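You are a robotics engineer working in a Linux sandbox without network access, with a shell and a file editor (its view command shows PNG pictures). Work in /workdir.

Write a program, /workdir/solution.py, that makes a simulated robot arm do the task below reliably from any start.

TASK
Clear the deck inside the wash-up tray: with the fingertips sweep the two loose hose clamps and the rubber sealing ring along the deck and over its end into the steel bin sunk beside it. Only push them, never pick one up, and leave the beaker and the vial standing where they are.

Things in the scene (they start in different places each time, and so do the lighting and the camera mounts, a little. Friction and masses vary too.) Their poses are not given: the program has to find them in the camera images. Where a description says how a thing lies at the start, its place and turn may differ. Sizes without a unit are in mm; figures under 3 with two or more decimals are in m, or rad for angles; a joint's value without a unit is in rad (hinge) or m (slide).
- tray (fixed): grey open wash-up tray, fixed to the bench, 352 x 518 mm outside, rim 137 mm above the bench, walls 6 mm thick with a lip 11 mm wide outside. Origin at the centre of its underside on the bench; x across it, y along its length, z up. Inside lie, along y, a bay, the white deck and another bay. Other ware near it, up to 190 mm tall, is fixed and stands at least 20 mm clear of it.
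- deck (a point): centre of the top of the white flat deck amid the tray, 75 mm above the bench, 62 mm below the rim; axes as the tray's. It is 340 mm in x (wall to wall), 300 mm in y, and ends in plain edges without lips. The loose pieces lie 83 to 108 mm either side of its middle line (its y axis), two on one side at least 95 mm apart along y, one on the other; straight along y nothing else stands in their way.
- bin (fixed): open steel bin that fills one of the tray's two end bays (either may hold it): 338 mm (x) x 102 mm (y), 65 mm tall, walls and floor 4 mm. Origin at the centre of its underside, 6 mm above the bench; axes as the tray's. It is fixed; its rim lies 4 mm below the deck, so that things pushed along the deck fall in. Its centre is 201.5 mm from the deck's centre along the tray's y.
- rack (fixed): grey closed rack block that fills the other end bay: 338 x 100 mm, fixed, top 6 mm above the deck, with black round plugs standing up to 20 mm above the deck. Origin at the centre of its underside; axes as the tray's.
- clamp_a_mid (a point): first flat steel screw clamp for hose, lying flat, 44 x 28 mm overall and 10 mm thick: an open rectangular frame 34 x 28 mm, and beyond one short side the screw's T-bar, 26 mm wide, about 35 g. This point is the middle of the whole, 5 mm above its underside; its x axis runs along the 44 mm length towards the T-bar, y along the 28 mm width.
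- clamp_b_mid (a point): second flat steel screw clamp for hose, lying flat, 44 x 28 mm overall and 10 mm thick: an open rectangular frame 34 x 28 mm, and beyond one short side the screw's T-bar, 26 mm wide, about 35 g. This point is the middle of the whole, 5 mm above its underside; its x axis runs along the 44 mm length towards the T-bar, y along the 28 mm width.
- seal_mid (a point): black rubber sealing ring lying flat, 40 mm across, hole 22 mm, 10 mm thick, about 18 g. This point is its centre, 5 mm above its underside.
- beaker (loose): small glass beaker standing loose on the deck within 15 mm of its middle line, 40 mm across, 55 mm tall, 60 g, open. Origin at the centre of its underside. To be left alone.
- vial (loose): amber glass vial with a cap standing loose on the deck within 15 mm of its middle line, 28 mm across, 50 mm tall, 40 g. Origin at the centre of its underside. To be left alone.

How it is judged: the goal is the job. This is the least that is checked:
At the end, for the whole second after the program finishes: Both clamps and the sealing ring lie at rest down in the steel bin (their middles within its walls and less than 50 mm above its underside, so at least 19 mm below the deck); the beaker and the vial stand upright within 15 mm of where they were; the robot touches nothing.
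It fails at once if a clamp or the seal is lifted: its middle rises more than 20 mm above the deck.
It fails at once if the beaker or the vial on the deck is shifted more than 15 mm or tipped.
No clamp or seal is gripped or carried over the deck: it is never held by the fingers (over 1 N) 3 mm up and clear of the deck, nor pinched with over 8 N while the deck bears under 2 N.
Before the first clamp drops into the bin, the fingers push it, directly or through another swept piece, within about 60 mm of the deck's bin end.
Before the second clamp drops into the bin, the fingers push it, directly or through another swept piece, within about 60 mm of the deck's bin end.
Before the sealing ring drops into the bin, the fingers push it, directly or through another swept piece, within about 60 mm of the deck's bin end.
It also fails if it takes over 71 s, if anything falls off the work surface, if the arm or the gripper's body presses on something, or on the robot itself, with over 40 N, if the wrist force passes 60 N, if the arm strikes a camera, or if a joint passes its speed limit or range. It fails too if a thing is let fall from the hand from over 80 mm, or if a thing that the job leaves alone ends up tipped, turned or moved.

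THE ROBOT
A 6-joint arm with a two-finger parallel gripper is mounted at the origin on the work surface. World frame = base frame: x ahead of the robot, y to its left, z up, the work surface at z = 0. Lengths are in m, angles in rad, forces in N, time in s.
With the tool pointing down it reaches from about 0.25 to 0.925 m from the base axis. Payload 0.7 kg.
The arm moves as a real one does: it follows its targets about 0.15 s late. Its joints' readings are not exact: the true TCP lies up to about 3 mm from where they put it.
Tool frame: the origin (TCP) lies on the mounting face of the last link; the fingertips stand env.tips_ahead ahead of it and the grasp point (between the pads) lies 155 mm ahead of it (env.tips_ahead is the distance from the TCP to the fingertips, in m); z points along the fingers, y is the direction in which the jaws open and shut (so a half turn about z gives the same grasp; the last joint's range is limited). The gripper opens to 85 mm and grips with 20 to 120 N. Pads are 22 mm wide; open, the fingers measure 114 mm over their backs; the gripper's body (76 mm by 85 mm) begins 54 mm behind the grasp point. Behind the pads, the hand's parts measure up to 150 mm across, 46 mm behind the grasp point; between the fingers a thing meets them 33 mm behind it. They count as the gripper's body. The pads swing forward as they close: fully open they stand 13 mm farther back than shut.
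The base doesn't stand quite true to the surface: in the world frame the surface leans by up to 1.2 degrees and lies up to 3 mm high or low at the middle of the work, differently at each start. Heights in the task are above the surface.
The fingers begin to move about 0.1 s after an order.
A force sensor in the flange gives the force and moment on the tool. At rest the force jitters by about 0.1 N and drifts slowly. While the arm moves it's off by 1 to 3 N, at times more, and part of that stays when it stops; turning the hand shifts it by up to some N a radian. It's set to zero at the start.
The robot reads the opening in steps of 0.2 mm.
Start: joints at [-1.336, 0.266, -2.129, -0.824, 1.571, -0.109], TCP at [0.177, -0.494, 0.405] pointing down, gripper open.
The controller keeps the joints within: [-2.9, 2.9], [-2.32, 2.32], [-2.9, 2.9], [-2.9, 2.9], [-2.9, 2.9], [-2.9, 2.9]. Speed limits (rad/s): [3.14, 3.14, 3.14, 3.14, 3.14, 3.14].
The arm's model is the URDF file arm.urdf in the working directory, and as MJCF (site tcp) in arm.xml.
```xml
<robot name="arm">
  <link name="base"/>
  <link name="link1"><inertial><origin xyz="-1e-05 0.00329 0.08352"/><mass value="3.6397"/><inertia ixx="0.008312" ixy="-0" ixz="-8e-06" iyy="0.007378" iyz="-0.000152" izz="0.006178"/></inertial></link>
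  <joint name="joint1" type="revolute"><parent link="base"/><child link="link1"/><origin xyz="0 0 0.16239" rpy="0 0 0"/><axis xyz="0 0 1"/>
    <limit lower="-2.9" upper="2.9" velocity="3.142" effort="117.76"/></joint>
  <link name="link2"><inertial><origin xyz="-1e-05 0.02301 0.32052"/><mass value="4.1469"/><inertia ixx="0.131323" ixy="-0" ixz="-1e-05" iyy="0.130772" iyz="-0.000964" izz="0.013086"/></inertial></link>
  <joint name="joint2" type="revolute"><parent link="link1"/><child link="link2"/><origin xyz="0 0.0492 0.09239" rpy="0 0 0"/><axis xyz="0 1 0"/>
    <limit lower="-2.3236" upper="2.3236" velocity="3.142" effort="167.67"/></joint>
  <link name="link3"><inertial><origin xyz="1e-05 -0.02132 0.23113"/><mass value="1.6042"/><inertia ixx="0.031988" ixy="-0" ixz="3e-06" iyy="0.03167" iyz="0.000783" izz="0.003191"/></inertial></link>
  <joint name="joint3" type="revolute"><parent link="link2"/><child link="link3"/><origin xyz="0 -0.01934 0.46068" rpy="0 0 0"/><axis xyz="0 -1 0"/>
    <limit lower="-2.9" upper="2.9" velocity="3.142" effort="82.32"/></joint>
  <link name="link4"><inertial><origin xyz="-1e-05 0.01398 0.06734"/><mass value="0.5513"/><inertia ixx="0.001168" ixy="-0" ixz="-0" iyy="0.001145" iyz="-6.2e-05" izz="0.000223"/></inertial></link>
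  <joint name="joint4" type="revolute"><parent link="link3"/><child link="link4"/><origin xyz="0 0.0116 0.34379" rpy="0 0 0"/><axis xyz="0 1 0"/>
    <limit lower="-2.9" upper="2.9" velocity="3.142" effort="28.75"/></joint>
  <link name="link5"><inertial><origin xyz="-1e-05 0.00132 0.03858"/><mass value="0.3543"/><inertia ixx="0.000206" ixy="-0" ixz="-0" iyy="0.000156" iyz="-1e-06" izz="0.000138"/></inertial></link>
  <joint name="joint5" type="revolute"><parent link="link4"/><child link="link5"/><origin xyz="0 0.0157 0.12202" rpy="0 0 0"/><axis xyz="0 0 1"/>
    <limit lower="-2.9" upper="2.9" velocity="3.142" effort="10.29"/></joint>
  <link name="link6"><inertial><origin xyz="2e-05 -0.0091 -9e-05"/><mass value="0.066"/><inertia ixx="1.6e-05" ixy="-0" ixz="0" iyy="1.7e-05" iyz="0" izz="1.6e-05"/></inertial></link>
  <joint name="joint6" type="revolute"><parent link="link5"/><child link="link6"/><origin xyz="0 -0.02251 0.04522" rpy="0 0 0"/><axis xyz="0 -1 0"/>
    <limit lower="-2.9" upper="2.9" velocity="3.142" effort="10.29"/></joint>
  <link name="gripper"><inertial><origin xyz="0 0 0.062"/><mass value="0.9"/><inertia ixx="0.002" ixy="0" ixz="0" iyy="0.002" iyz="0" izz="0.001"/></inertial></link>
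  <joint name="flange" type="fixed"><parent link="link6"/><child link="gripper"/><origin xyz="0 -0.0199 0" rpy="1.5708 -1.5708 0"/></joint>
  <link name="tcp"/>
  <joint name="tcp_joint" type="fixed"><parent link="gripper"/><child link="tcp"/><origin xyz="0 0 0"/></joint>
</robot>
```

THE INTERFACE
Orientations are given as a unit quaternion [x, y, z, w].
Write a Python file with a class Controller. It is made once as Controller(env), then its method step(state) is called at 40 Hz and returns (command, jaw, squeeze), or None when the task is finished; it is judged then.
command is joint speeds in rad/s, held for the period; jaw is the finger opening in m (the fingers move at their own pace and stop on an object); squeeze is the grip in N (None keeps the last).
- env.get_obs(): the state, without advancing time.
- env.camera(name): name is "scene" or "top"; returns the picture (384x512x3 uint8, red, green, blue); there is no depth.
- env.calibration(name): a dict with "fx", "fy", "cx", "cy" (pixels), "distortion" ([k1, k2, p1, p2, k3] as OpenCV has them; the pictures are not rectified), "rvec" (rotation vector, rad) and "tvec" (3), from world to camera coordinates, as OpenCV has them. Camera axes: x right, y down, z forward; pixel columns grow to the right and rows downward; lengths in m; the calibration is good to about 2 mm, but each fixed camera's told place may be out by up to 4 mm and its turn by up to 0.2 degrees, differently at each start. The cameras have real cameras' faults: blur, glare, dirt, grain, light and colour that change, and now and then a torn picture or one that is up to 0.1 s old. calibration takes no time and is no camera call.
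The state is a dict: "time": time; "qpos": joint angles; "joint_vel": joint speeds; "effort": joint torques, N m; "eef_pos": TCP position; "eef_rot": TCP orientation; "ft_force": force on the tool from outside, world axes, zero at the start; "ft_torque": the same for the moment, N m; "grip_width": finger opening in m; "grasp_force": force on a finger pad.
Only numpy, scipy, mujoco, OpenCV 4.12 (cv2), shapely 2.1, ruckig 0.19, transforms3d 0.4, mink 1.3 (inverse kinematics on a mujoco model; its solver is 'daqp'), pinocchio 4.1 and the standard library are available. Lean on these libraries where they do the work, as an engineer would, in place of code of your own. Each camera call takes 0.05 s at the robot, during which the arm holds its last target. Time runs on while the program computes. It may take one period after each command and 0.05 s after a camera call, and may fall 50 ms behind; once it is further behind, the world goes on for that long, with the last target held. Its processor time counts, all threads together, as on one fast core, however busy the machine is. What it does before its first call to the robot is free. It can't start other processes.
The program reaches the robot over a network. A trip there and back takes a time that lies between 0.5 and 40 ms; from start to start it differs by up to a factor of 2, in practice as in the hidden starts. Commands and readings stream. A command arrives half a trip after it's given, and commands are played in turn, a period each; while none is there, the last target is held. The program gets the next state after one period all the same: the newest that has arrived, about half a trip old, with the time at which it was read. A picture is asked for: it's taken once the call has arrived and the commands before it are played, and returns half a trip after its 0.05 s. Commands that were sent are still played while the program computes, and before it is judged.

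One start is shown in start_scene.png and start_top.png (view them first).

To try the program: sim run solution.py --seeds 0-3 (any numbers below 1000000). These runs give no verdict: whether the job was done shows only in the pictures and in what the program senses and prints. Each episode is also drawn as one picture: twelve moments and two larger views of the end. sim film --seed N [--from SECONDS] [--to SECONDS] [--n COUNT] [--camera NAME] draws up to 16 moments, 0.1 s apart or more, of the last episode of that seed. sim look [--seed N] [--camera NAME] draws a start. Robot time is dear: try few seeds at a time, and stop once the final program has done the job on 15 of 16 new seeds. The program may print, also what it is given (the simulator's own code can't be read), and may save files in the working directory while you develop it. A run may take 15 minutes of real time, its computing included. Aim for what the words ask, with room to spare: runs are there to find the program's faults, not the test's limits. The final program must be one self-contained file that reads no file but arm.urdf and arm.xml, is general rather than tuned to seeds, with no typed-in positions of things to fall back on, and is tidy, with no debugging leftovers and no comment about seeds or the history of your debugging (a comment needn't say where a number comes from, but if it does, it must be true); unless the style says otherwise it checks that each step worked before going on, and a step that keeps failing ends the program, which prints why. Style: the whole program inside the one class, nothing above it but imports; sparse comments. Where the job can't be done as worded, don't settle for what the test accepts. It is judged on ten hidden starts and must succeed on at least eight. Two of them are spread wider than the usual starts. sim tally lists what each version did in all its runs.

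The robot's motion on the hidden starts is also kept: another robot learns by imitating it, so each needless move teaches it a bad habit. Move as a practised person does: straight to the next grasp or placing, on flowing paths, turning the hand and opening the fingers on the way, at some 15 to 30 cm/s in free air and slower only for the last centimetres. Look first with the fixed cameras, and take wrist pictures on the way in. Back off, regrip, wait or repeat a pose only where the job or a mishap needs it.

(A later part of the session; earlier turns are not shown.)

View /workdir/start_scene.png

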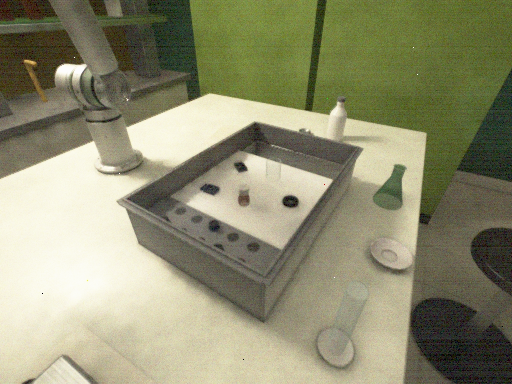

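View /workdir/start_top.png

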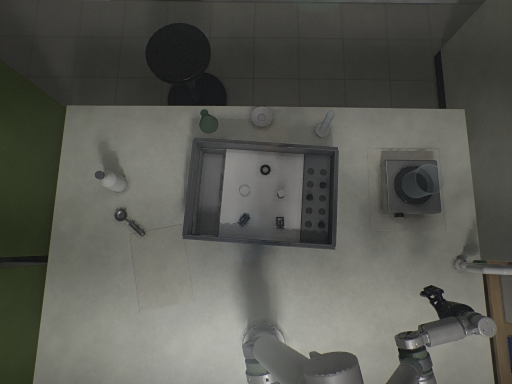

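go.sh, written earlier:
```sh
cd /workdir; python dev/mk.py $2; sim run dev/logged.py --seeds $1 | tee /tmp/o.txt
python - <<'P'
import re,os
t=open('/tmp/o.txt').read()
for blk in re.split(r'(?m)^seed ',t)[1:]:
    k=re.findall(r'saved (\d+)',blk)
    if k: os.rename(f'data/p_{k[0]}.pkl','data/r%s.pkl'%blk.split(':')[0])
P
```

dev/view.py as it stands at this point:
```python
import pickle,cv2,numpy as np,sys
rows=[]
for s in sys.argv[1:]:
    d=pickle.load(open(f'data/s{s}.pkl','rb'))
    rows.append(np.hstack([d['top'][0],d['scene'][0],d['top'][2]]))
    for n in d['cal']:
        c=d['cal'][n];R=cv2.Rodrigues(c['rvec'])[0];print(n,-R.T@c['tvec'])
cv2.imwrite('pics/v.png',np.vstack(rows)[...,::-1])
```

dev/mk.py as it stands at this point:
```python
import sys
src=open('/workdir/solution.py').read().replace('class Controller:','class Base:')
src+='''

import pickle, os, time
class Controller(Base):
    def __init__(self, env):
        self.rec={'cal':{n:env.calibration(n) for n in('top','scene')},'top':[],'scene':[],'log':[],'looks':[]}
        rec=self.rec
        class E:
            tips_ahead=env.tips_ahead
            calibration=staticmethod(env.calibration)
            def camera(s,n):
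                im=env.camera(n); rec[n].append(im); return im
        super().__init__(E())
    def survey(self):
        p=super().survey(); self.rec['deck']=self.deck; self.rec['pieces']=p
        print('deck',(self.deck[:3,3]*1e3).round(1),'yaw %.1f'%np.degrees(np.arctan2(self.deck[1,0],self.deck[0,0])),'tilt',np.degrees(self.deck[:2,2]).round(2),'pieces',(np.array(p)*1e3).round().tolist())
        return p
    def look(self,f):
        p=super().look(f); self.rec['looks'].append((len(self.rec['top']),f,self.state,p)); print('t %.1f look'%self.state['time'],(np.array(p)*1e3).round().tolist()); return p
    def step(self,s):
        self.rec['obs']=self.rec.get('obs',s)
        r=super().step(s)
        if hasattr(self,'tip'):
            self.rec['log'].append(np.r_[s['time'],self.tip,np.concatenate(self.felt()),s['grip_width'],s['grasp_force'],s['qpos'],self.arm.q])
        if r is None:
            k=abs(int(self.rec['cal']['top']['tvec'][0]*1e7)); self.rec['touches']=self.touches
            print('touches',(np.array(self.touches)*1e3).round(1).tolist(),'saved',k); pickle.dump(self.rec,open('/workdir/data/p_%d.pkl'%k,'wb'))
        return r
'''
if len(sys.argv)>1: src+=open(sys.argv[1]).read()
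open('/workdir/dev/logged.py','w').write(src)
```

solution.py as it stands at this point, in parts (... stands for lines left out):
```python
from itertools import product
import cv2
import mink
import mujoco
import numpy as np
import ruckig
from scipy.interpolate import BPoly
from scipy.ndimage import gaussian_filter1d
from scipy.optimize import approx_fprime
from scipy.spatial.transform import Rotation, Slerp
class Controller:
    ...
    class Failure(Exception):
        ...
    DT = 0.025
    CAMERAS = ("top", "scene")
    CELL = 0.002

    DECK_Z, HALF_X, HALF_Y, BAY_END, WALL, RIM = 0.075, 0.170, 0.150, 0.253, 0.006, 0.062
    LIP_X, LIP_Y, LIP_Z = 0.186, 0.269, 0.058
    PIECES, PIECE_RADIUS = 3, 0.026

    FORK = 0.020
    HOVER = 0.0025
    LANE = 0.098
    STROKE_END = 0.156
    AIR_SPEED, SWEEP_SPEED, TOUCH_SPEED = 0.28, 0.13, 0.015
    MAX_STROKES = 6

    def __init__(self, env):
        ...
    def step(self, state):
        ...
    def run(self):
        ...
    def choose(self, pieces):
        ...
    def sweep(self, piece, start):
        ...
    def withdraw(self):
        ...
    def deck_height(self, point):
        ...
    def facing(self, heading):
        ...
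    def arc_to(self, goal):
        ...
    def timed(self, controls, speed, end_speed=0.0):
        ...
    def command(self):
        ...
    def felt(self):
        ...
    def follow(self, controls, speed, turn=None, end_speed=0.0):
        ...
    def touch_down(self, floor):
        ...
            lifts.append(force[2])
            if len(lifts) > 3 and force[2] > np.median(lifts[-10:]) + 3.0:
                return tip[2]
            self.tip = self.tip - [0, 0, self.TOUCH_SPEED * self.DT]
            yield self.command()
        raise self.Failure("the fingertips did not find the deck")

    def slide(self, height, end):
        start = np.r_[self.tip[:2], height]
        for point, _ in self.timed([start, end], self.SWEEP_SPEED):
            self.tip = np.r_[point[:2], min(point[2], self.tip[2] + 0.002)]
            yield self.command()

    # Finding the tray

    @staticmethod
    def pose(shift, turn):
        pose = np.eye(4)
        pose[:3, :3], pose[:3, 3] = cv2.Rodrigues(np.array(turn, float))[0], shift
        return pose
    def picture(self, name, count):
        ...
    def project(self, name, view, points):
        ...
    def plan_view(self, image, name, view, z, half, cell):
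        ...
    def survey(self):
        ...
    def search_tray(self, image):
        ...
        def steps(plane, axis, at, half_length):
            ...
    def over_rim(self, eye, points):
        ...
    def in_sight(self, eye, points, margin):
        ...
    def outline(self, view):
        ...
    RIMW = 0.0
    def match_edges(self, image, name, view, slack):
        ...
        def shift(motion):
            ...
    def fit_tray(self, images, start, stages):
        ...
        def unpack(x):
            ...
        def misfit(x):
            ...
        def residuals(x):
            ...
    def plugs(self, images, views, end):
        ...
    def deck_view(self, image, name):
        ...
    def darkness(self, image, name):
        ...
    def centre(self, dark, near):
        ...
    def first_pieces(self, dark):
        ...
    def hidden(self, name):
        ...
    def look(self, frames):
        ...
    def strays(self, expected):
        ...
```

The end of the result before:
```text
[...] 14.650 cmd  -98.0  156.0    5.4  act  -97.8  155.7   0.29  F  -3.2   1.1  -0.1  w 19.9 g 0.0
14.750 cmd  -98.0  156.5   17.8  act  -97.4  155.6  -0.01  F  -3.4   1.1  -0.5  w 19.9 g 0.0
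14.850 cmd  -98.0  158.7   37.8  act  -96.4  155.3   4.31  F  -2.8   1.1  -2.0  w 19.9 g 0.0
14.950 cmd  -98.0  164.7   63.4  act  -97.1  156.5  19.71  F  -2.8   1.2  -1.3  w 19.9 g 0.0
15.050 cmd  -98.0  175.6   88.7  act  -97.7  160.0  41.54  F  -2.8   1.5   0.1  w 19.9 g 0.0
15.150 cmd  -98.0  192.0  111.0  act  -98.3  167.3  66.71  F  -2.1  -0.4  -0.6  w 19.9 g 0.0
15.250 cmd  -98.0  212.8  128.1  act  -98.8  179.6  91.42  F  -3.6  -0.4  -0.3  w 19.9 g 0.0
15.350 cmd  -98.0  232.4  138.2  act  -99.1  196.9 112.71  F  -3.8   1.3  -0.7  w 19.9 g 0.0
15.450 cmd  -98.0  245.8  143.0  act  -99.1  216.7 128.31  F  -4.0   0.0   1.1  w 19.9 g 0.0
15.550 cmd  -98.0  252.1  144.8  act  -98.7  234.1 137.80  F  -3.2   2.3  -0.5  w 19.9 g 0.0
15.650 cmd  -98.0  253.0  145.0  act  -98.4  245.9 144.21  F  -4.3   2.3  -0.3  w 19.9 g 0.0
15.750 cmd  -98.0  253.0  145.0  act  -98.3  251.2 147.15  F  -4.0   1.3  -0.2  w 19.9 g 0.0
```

```bash
cd /workdir; cat > dev/plot.py <<'E'
import cv2,numpy as np
def plot(t,rows,fn='pics/v.png',W=1800,H=220):
    out=[]
    for title,curves in rows:
        im=np.full((H,W,3),255,np.uint8); lo=min(min(np.min(c) for c in curves),0); hi=max(max(np.max(c) for c in curves),0)+1e-9
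        X=lambda x:(x-t[0])/(t[-1]-t[0])*(W-1); Y=lambda y:H-8-(y-lo)/(hi-lo)*(H-16)
        for s in range(int(t[0])+1,int(t[-1])+1): cv2.line(im,(int(X(s)),0),(int(X(s)),H),(220,220,220)); cv2.putText(im,str(s),(int(X(s)),H-3),0,.4,(0,0,0))
        cv2.line(im,(0,int(Y(0))),(W,int(Y(0))),(150,150,150))
        for c,col in zip(curves,[(255,0,0),(0,0,255),(0,150,0),(0,160,220)]): cv2.polylines(im,[np.int32(np.c_[X(t),Y(c)])],False,col,1,cv2.LINE_AA)
        cv2.putText(im,f'{title} [{lo:.2f},{hi:.2f}]',(5,15),0,.5,(0,0,0)); im[-1]=0; out.append(im)
    cv2.imwrite(fn,np.vstack(out))
E
cat > dev/id.py <<'E'
import pickle,sys,numpy as np; sys.path.insert(0,'dev'); from plot import plot
from scipy.optimize import least_squares
from scipy.signal import lfilter
L=np.array(pickle.load(open('data/r0.pkl','rb'))['log']); t=L[:,0]; q=L[:,12:18]; c=L[:,18:24]
T=np.arange(t[0],t[-1],.002)
tt=np.c_[t,t+.0249].ravel(); 
def ref(p,j):
    cc=np.c_[np.r_[c[0,j],c[:-1,j]],c[:,j]].ravel()
    u=np.interp(T-p[0],tt,cc)-c[0,j]
    for tau in p[1:3]:
        a=np.exp(-.002/abs(tau)); u=lfilter([1-a],[1,-a],u)
    return np.interp(t,T,u)+c[0,j]
rows=[]
for j in range(6):
    r=least_squares(lambda p:ref(p,j)-q[:,j],[.05,.05,.06]); print(j,r.x,np.std(r.fun)*1e3)
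p=least_squares(lambda p:np.concatenate([ref(p,j)-q[:,j] for j in(0,3,5)]),[.05,.05,.06]).x; print(p)
for j in range(6):
    R=ref(p,j); rows.append((f'j{j+1} err mrad; vel*10',[(q[:,j]-R)*1e3,np.gradient(R,t)*10]))
plot(t,rows)
E
python dev/id.py
```

View /workdir/pics/v.png

```text
0 [0.09499998 0.06042403 0.0067054 ] 2.7038122250566854
1 [9.60813552e-02 4.57997531e-05 7.58345797e-02] 2.6374749753536566
2 [0.04510004 0.05478831 0.05846401] 2.0282230269936217
3 [0.033      0.06227738 0.0628433 ] 2.362178674413004
4 [ 9.62224159e-01 -2.02171502e-04  8.39131183e-01] 0.4967205736538817
5 [0.0569999  0.01045397 0.08913954] 0.9512834821783906
[0.04499948 0.07109409 0.04254103]
```

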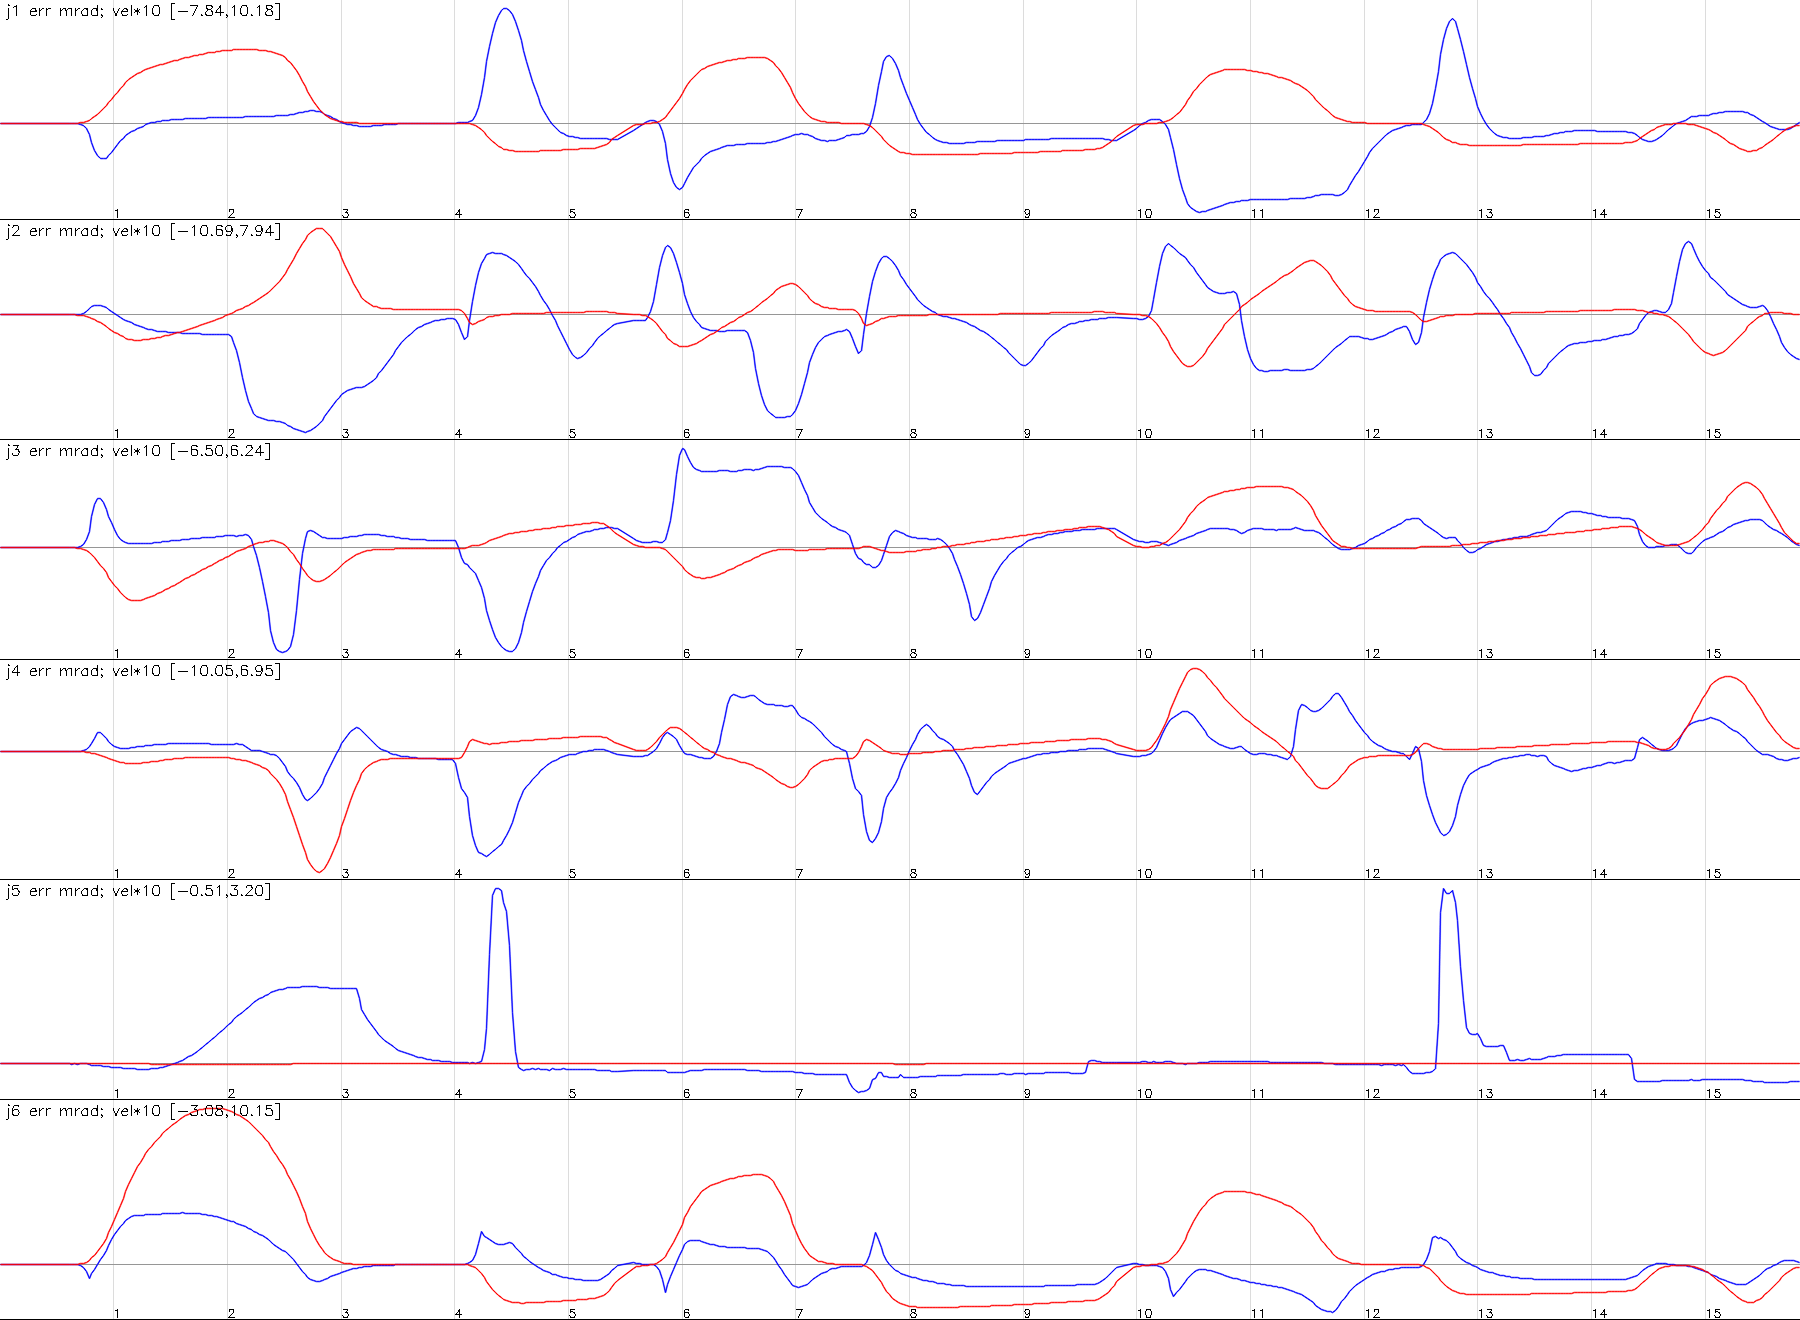

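```bash
cd /workdir; python - <<'E'
s=open('solution.py').read()
a=s.index("    def slide(self"); b=s.index("    # Finding the tray")
s=s[:a]+'''    def slide(self, height, end):
        start = np.r_[self.tip[:2], height]
        for point, _ in self.timed([start, end], self.SWEEP_SPEED):
            tip, force = self.felt()
            self.tip = point + [0, 0, 1.5 * np.clip(point[2] - tip[2], -0.004, 0.004)]
            yield self.command()

'''+s[b:]
s=s.replace("HOVER = 0.0025","HOVER = 0.0015")
open('solution.py','w').write(s)
s=open('dev/mk.py').read()
s=s.replace("s['qpos'],self.arm.q]","s['qpos'],self.arm.q,s['effort'],s['joint_vel']]")
open('dev/mk.py','w').write(s)
E
bash dev/go.sh 5
cat > dev/pl.py <<'E'
import pickle,sys,numpy as np; sys.path.insert(0,'dev'); from plot import plot
import cv2
ims=[]
for s in sys.argv[1:]:
    d=pickle.load(open(f'data/r{s}.pkl','rb')); L=np.array(d['log']); t=L[:,0]
    h=np.zeros(len(t))
    for k in d['touches']:
        i=np.argmin(np.linalg.norm(L[:,4:7]-k[:3],axis=1)); h[max(i-40,0):]=k[2]
    plot(t,[(f'{s} z-touch mm cmd(blue) act(red), Fz/5 (green), Fy/5',[np.clip((L[:,3]-h)*1e3,-6,8),np.clip((L[:,6]-h)*1e3,-6,8),np.clip(L[:,9]/5,-6,8),L[:,8]/5])],H=240); ims.append(cv2.imread('pics/v.png'))
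cv2.imwrite('pics/v.png',np.vstack(ims))
E
python dev/pl.py 0 5
```

View /workdir/pics/v.png

```text
seed 5: ran (16.95 s, 0.23 s of it while the program computed)
  peaks (forces smoothed over 0.04 s; joint_speed as a share of its limit): {'wrist_N': 24.09, 'joint_speed': 0.34}
  printed:
    deck [519.6  85.6  75. ] yaw -1.8 tilt [-0.1  -0.49] pieces [[-84.0, -55.0], [-95.0, 76.0], [89.0, 67.0]]
    t 5.8 look [[-85.0, -54.0], [89.0, 66.0]]
    t 10.3 look [[89.0, 66.0]]
    t 15.4 look []
    The deck is clear.
    touches [[-95.4, 25.9, 0.2], [-88.0, -104.9, -0.8], [89.0, 16.8, -1.1]] saved 29390
seed 5 drawn, picture: /workdir/pics/film_14_5.png
1 run
```

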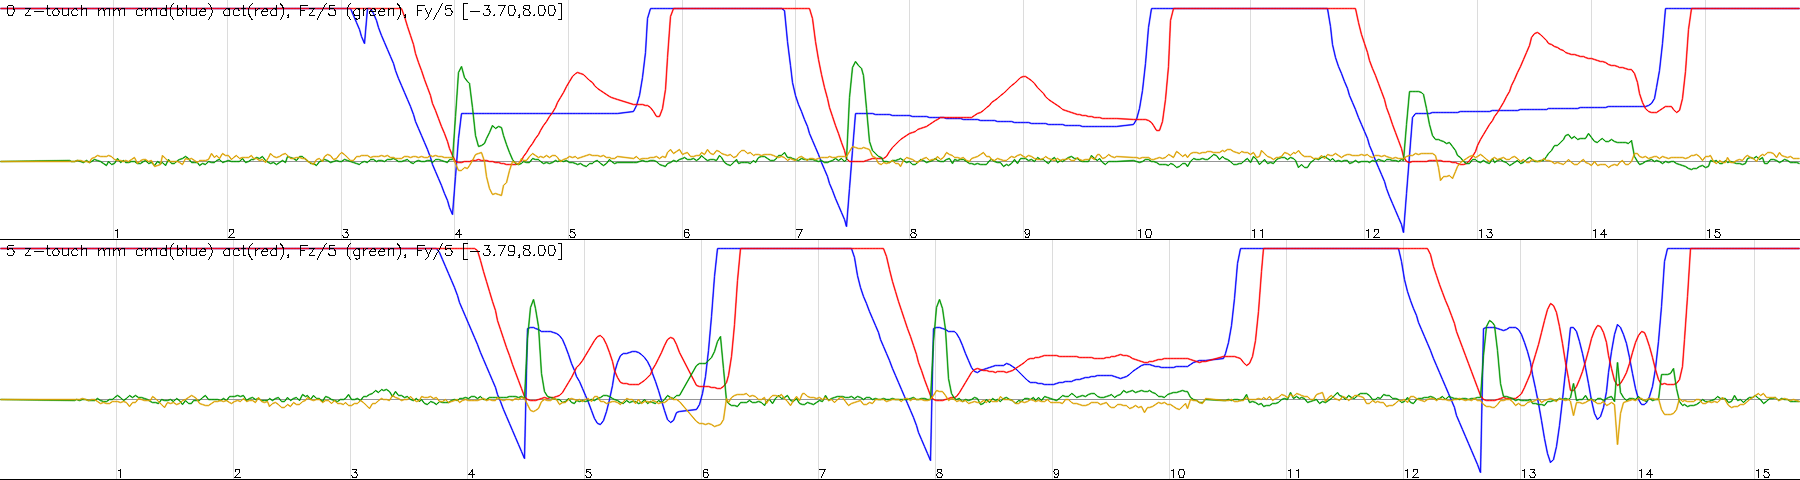

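```bash
cd /workdir; cat > dev/id2.py <<'E'
import pickle,sys,numpy as np,mujoco; sys.path.insert(0,'dev'); from plot import plot
from scipy.optimize import least_squares
from scipy.signal import lfilter
np.set_printoptions(precision=3,suppress=True,linewidth=200)
L=np.array(pickle.load(open('data/r5.pkl','rb'))['log']); t=L[:,0]; q=L[:,12:18]; c=L[:,18:24]; eff=L[:,24:30]; v=L[:,30:36]
m=mujoco.MjModel.from_xml_path('arm.xml'); d=mujoco.MjData(m); G=[];I=[]
acc=np.gradient(v,t,axis=0)
for i in range(len(t)):
    d.qpos[:]=q[i]; d.qvel[:]=v[i]; d.qacc[:]=acc[i]; mujoco.mj_inverse(m,d); G.append(d.qfrc_bias.copy()); I.append(d.qfrc_inverse.copy())
G=np.array(G);I=np.array(I)
T=np.arange(t[0],t[-1],.002); tt=np.c_[t,t+.0249].ravel()
def ref(p,j):
    cc=np.c_[np.r_[c[0,j],c[:-1,j]],c[:,j]].ravel()
    u=np.interp(T-p[0],tt,cc)-c[0,j]
    for tau in p[1:3]:
        a=np.exp(-.002/abs(tau)); u=lfilter([1-a],[1,-a],u)
    return np.interp(t,T,u)+c[0,j],np.interp(t,T,np.gradient(u,T))
rows=[]
for j in range(4):
    def f(p,o=0):
        r,rv=ref(p,j); e=r-q[:,j]
        A=np.c_[e,rv-v[:,j],np.cumsum(e*.025),rv,np.gradient(rv,t),np.ones(len(t))]; y=eff[:,j]-G[:,j]
        k=np.linalg.lstsq(A,y,rcond=None)[0]
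        return (k,e,A@k,y) if o else A@k-y
    r=min((least_squares(f,x0) for x0 in([.03,.05,.06],[.06,.02,.06],[.08,.02,.02])),key=lambda r:r.cost); k,e,fit,y=f(r.x,1); print(j,r.x,k,np.std(r.fun))
    rows.append((f'j{j+1} eff-g, fit, err mrad, friction',[y,fit,e*1e3,eff[:,j]-I[:,j]]))
plot(t,rows,H=330)
E
python dev/id2.py
```

View /workdir/pics/v.png

```text
0 [0.066 0.035 0.035] [1225.836  -22.815  145.452  -23.238    6.347   -1.934] 3.0725869325877455
1 [0.026 0.    0.096] [2454.238   85.067  311.074 -108.273   -0.422   -7.483] 3.4945181516405164
2 [0.007 0.041 0.041] [528.956  -5.053  53.011 -23.579   3.138   1.728] 2.180317650938434
3 [0.062 0.042 0.042] [225.675  -2.72  -21.209  -1.333   0.445   0.009] 0.6202143655169691
```

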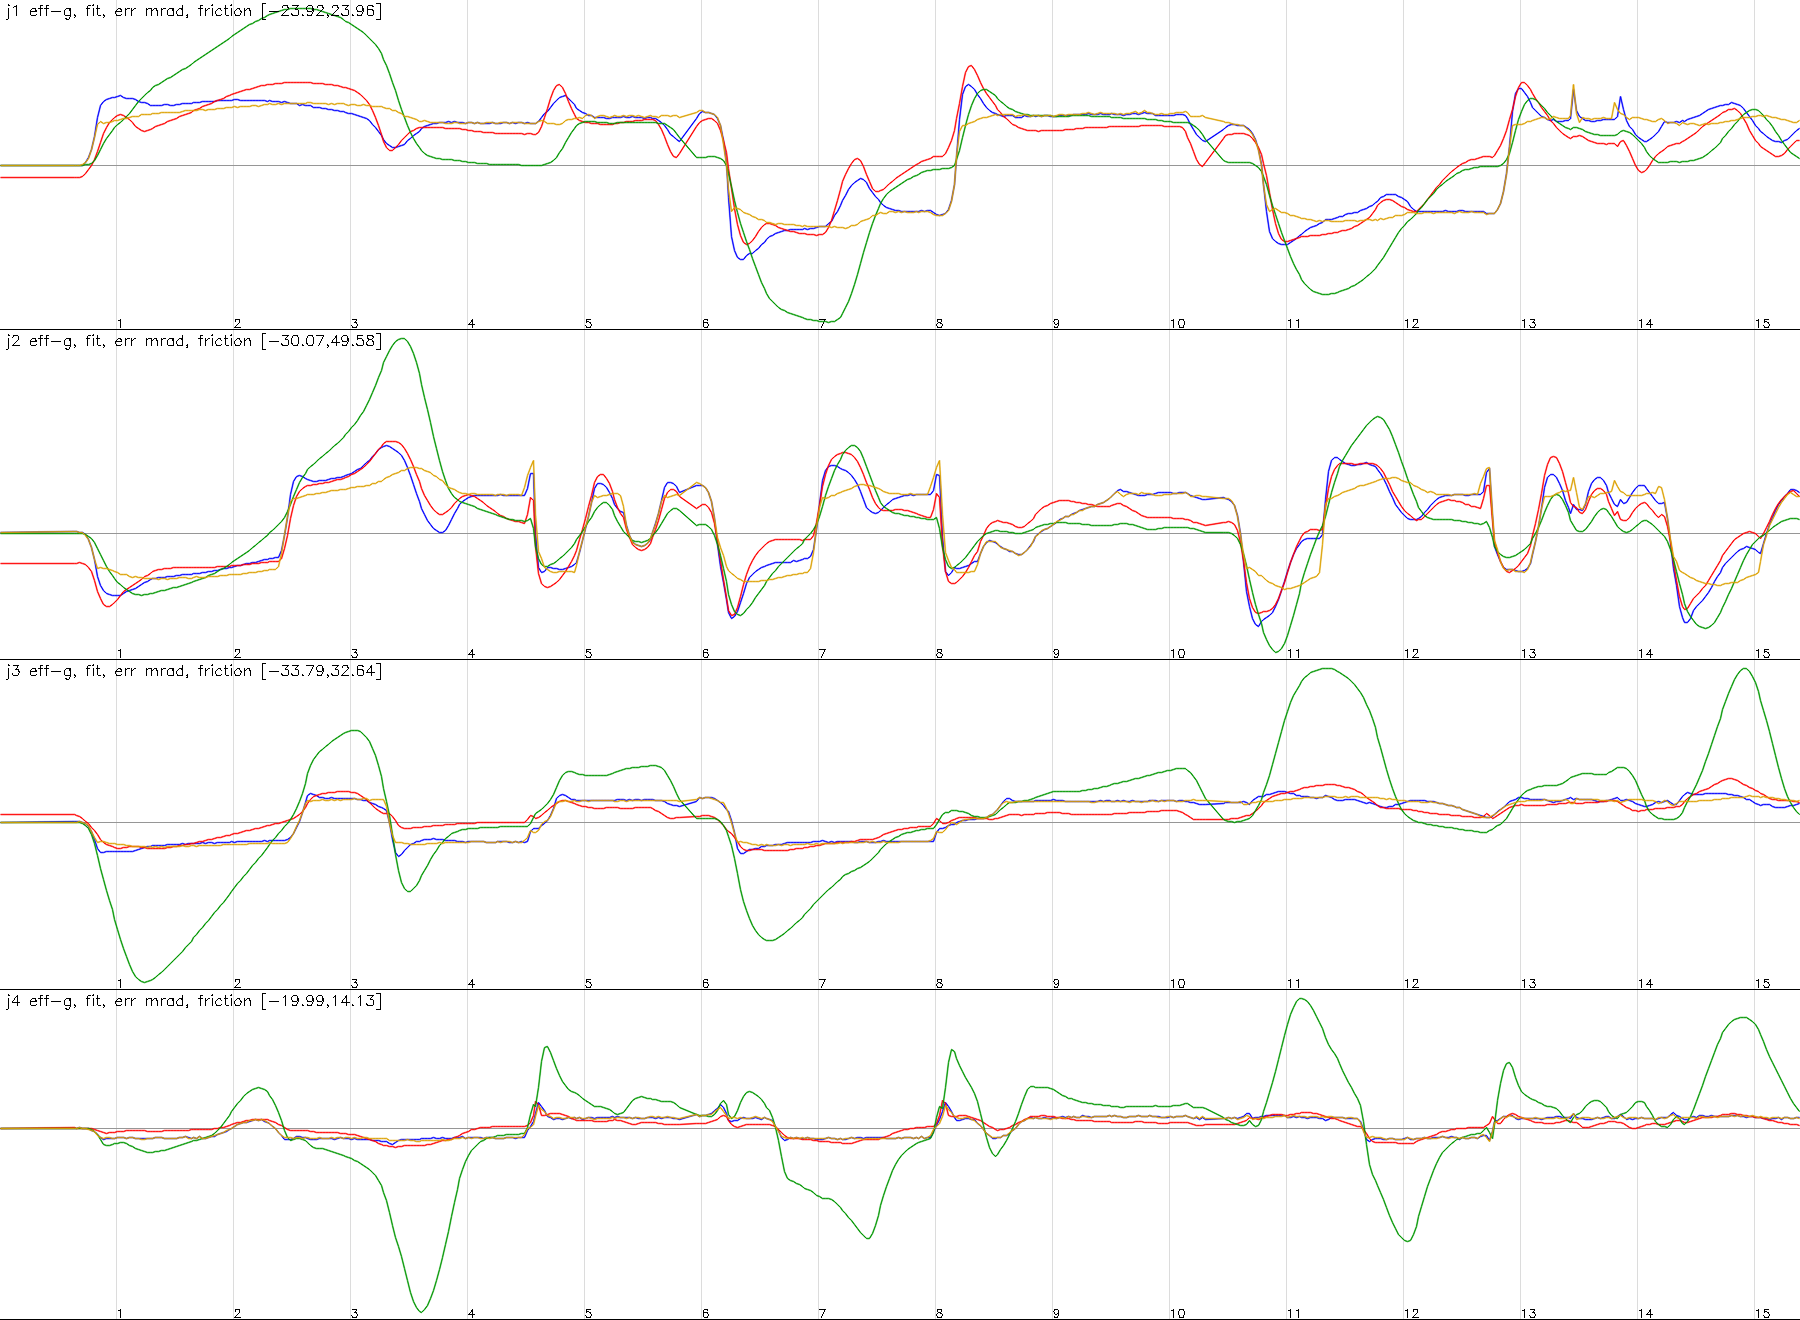

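```bash
cd /workdir; cat > dev/id3.py <<'E'
import pickle,sys,numpy as np,mujoco; sys.path.insert(0,'dev'); from plot import plot
from scipy.optimize import differential_evolution
from scipy.signal import lfilter
from multiprocessing import Pool
np.set_printoptions(precision=4,suppress=True,linewidth=200)
L=np.array(pickle.load(open('data/r5.pkl','rb'))['log']); t=L[:,0]; q=L[:,12:18]; c=L[:,18:24]; eff=L[:,24:30]; v=L[:,30:36]
m=mujoco.MjModel.from_xml_path('arm.xml'); d=mujoco.MjData(m); G=[]
for i in range(len(t)):
    d.qpos[:]=q[i]; d.qvel[:]=v[i]; mujoco.mj_inverse(m,d); G.append(d.qfrc_bias.copy())
G=np.array(G); h=.005
T=np.arange(t[0],t[-1],h); tt=np.c_[t,t+.0249].ravel()
from scipy.interpolate import CubicSpline
Q=CubicSpline(t,q)(T); V=CubicSpline(t,v)(T)
def model(P,j):
    cc=np.c_[np.r_[c[0,j],c[:-1,j]],c[:,j]].ravel(); R=[]
    for p in P.T:
        u=np.interp(T-p[0],tt,cc)-c[0,j]
        for tau in p[1:3]:
            a=np.exp(-h/tau); u=lfilter([1-a],[1,-a],u)
        R.append(u+c[0,j])
    R=np.array(R).T; e=R-Q[:,j,None]; ei=e-P[3]*V[:,j,None]; I=np.zeros_like(e); x=0
    inc=h/P[4]*np.clip(ei,-P[8],P[8])*(np.abs(ei)<P[5])
    for k in range(len(T)): x=np.clip(x+inc[k],-P[6],P[6]); I[k]=x
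    idx=np.clip(np.round((t-t[0])/h).astype(int),0,len(T)-1); RV=np.gradient(R,h,axis=0)
    y=eff[:,j]-G[:,j]; out=[]
    for n in range(P.shape[1]):
        A=np.c_[e[idx,n]+I[idx,n],v[:,j],RV[idx,n]]; k=np.linalg.solve(A.T@A,A.T@y); out.append((k,A@k,y,ei[idx,n],I[idx,n]))
    return out
def fit(j):
    r=differential_evolution(lambda P:np.array([np.mean(np.abs(o[1]-o[2])) for o in model(P.reshape(9,-1),j)]),[(0,.12),(.002,.12),(.002,.12),(-.02,.1),(.05,1),(.001,.03),(.001,.02),(0,1),(.001,.02)],vectorized=True,updating='deferred',popsize=10,maxiter=120,polish=False,seed=0)
    return r.x,r.fun,model(r.x[:,None],j)[0]
rows=[]
with Pool(4) as p:
    for j,(x,f,o) in enumerate(p.map(fit,range(4))):
        print(j,x,f,o[0]); rows.append((f'j{j+1} y fit ei I',[o[2],o[1],o[3]*1e3,o[4]*1e3]))
plot(t,rows,H=330)
E
time OMP_NUM_THREADS=1 python dev/id3.py
```

View /workdir/pics/v.png

```text
0 [ 0.0149  0.0049  0.0122 -0.0115  0.0507  0.0298  0.0174  0.5765  0.0199] 0.6113629627251572 [360.3355 -47.9556   2.8321]
1 [0.0167 0.0084 0.0073 0.0078 0.0514 0.0299 0.0159 0.3509 0.0193] 1.7347013689964395 [532.9011 -67.4235  -0.011 ]
2 [0.0045 0.0032 0.0037 0.0003 0.0507 0.0286 0.02   0.1506 0.0153] 0.44955226023142186 [202.5035 -25.661   -2.8404]
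3 [ 0.0008  0.0319  0.0146 -0.0085  0.0521  0.0245  0.0135  0.4932  0.0199] 0.17343997371606806 [74.6057 -6.9995 -1.5818]

real	0m3.469s
user	0m9.379s
sys	0m0.158s
```

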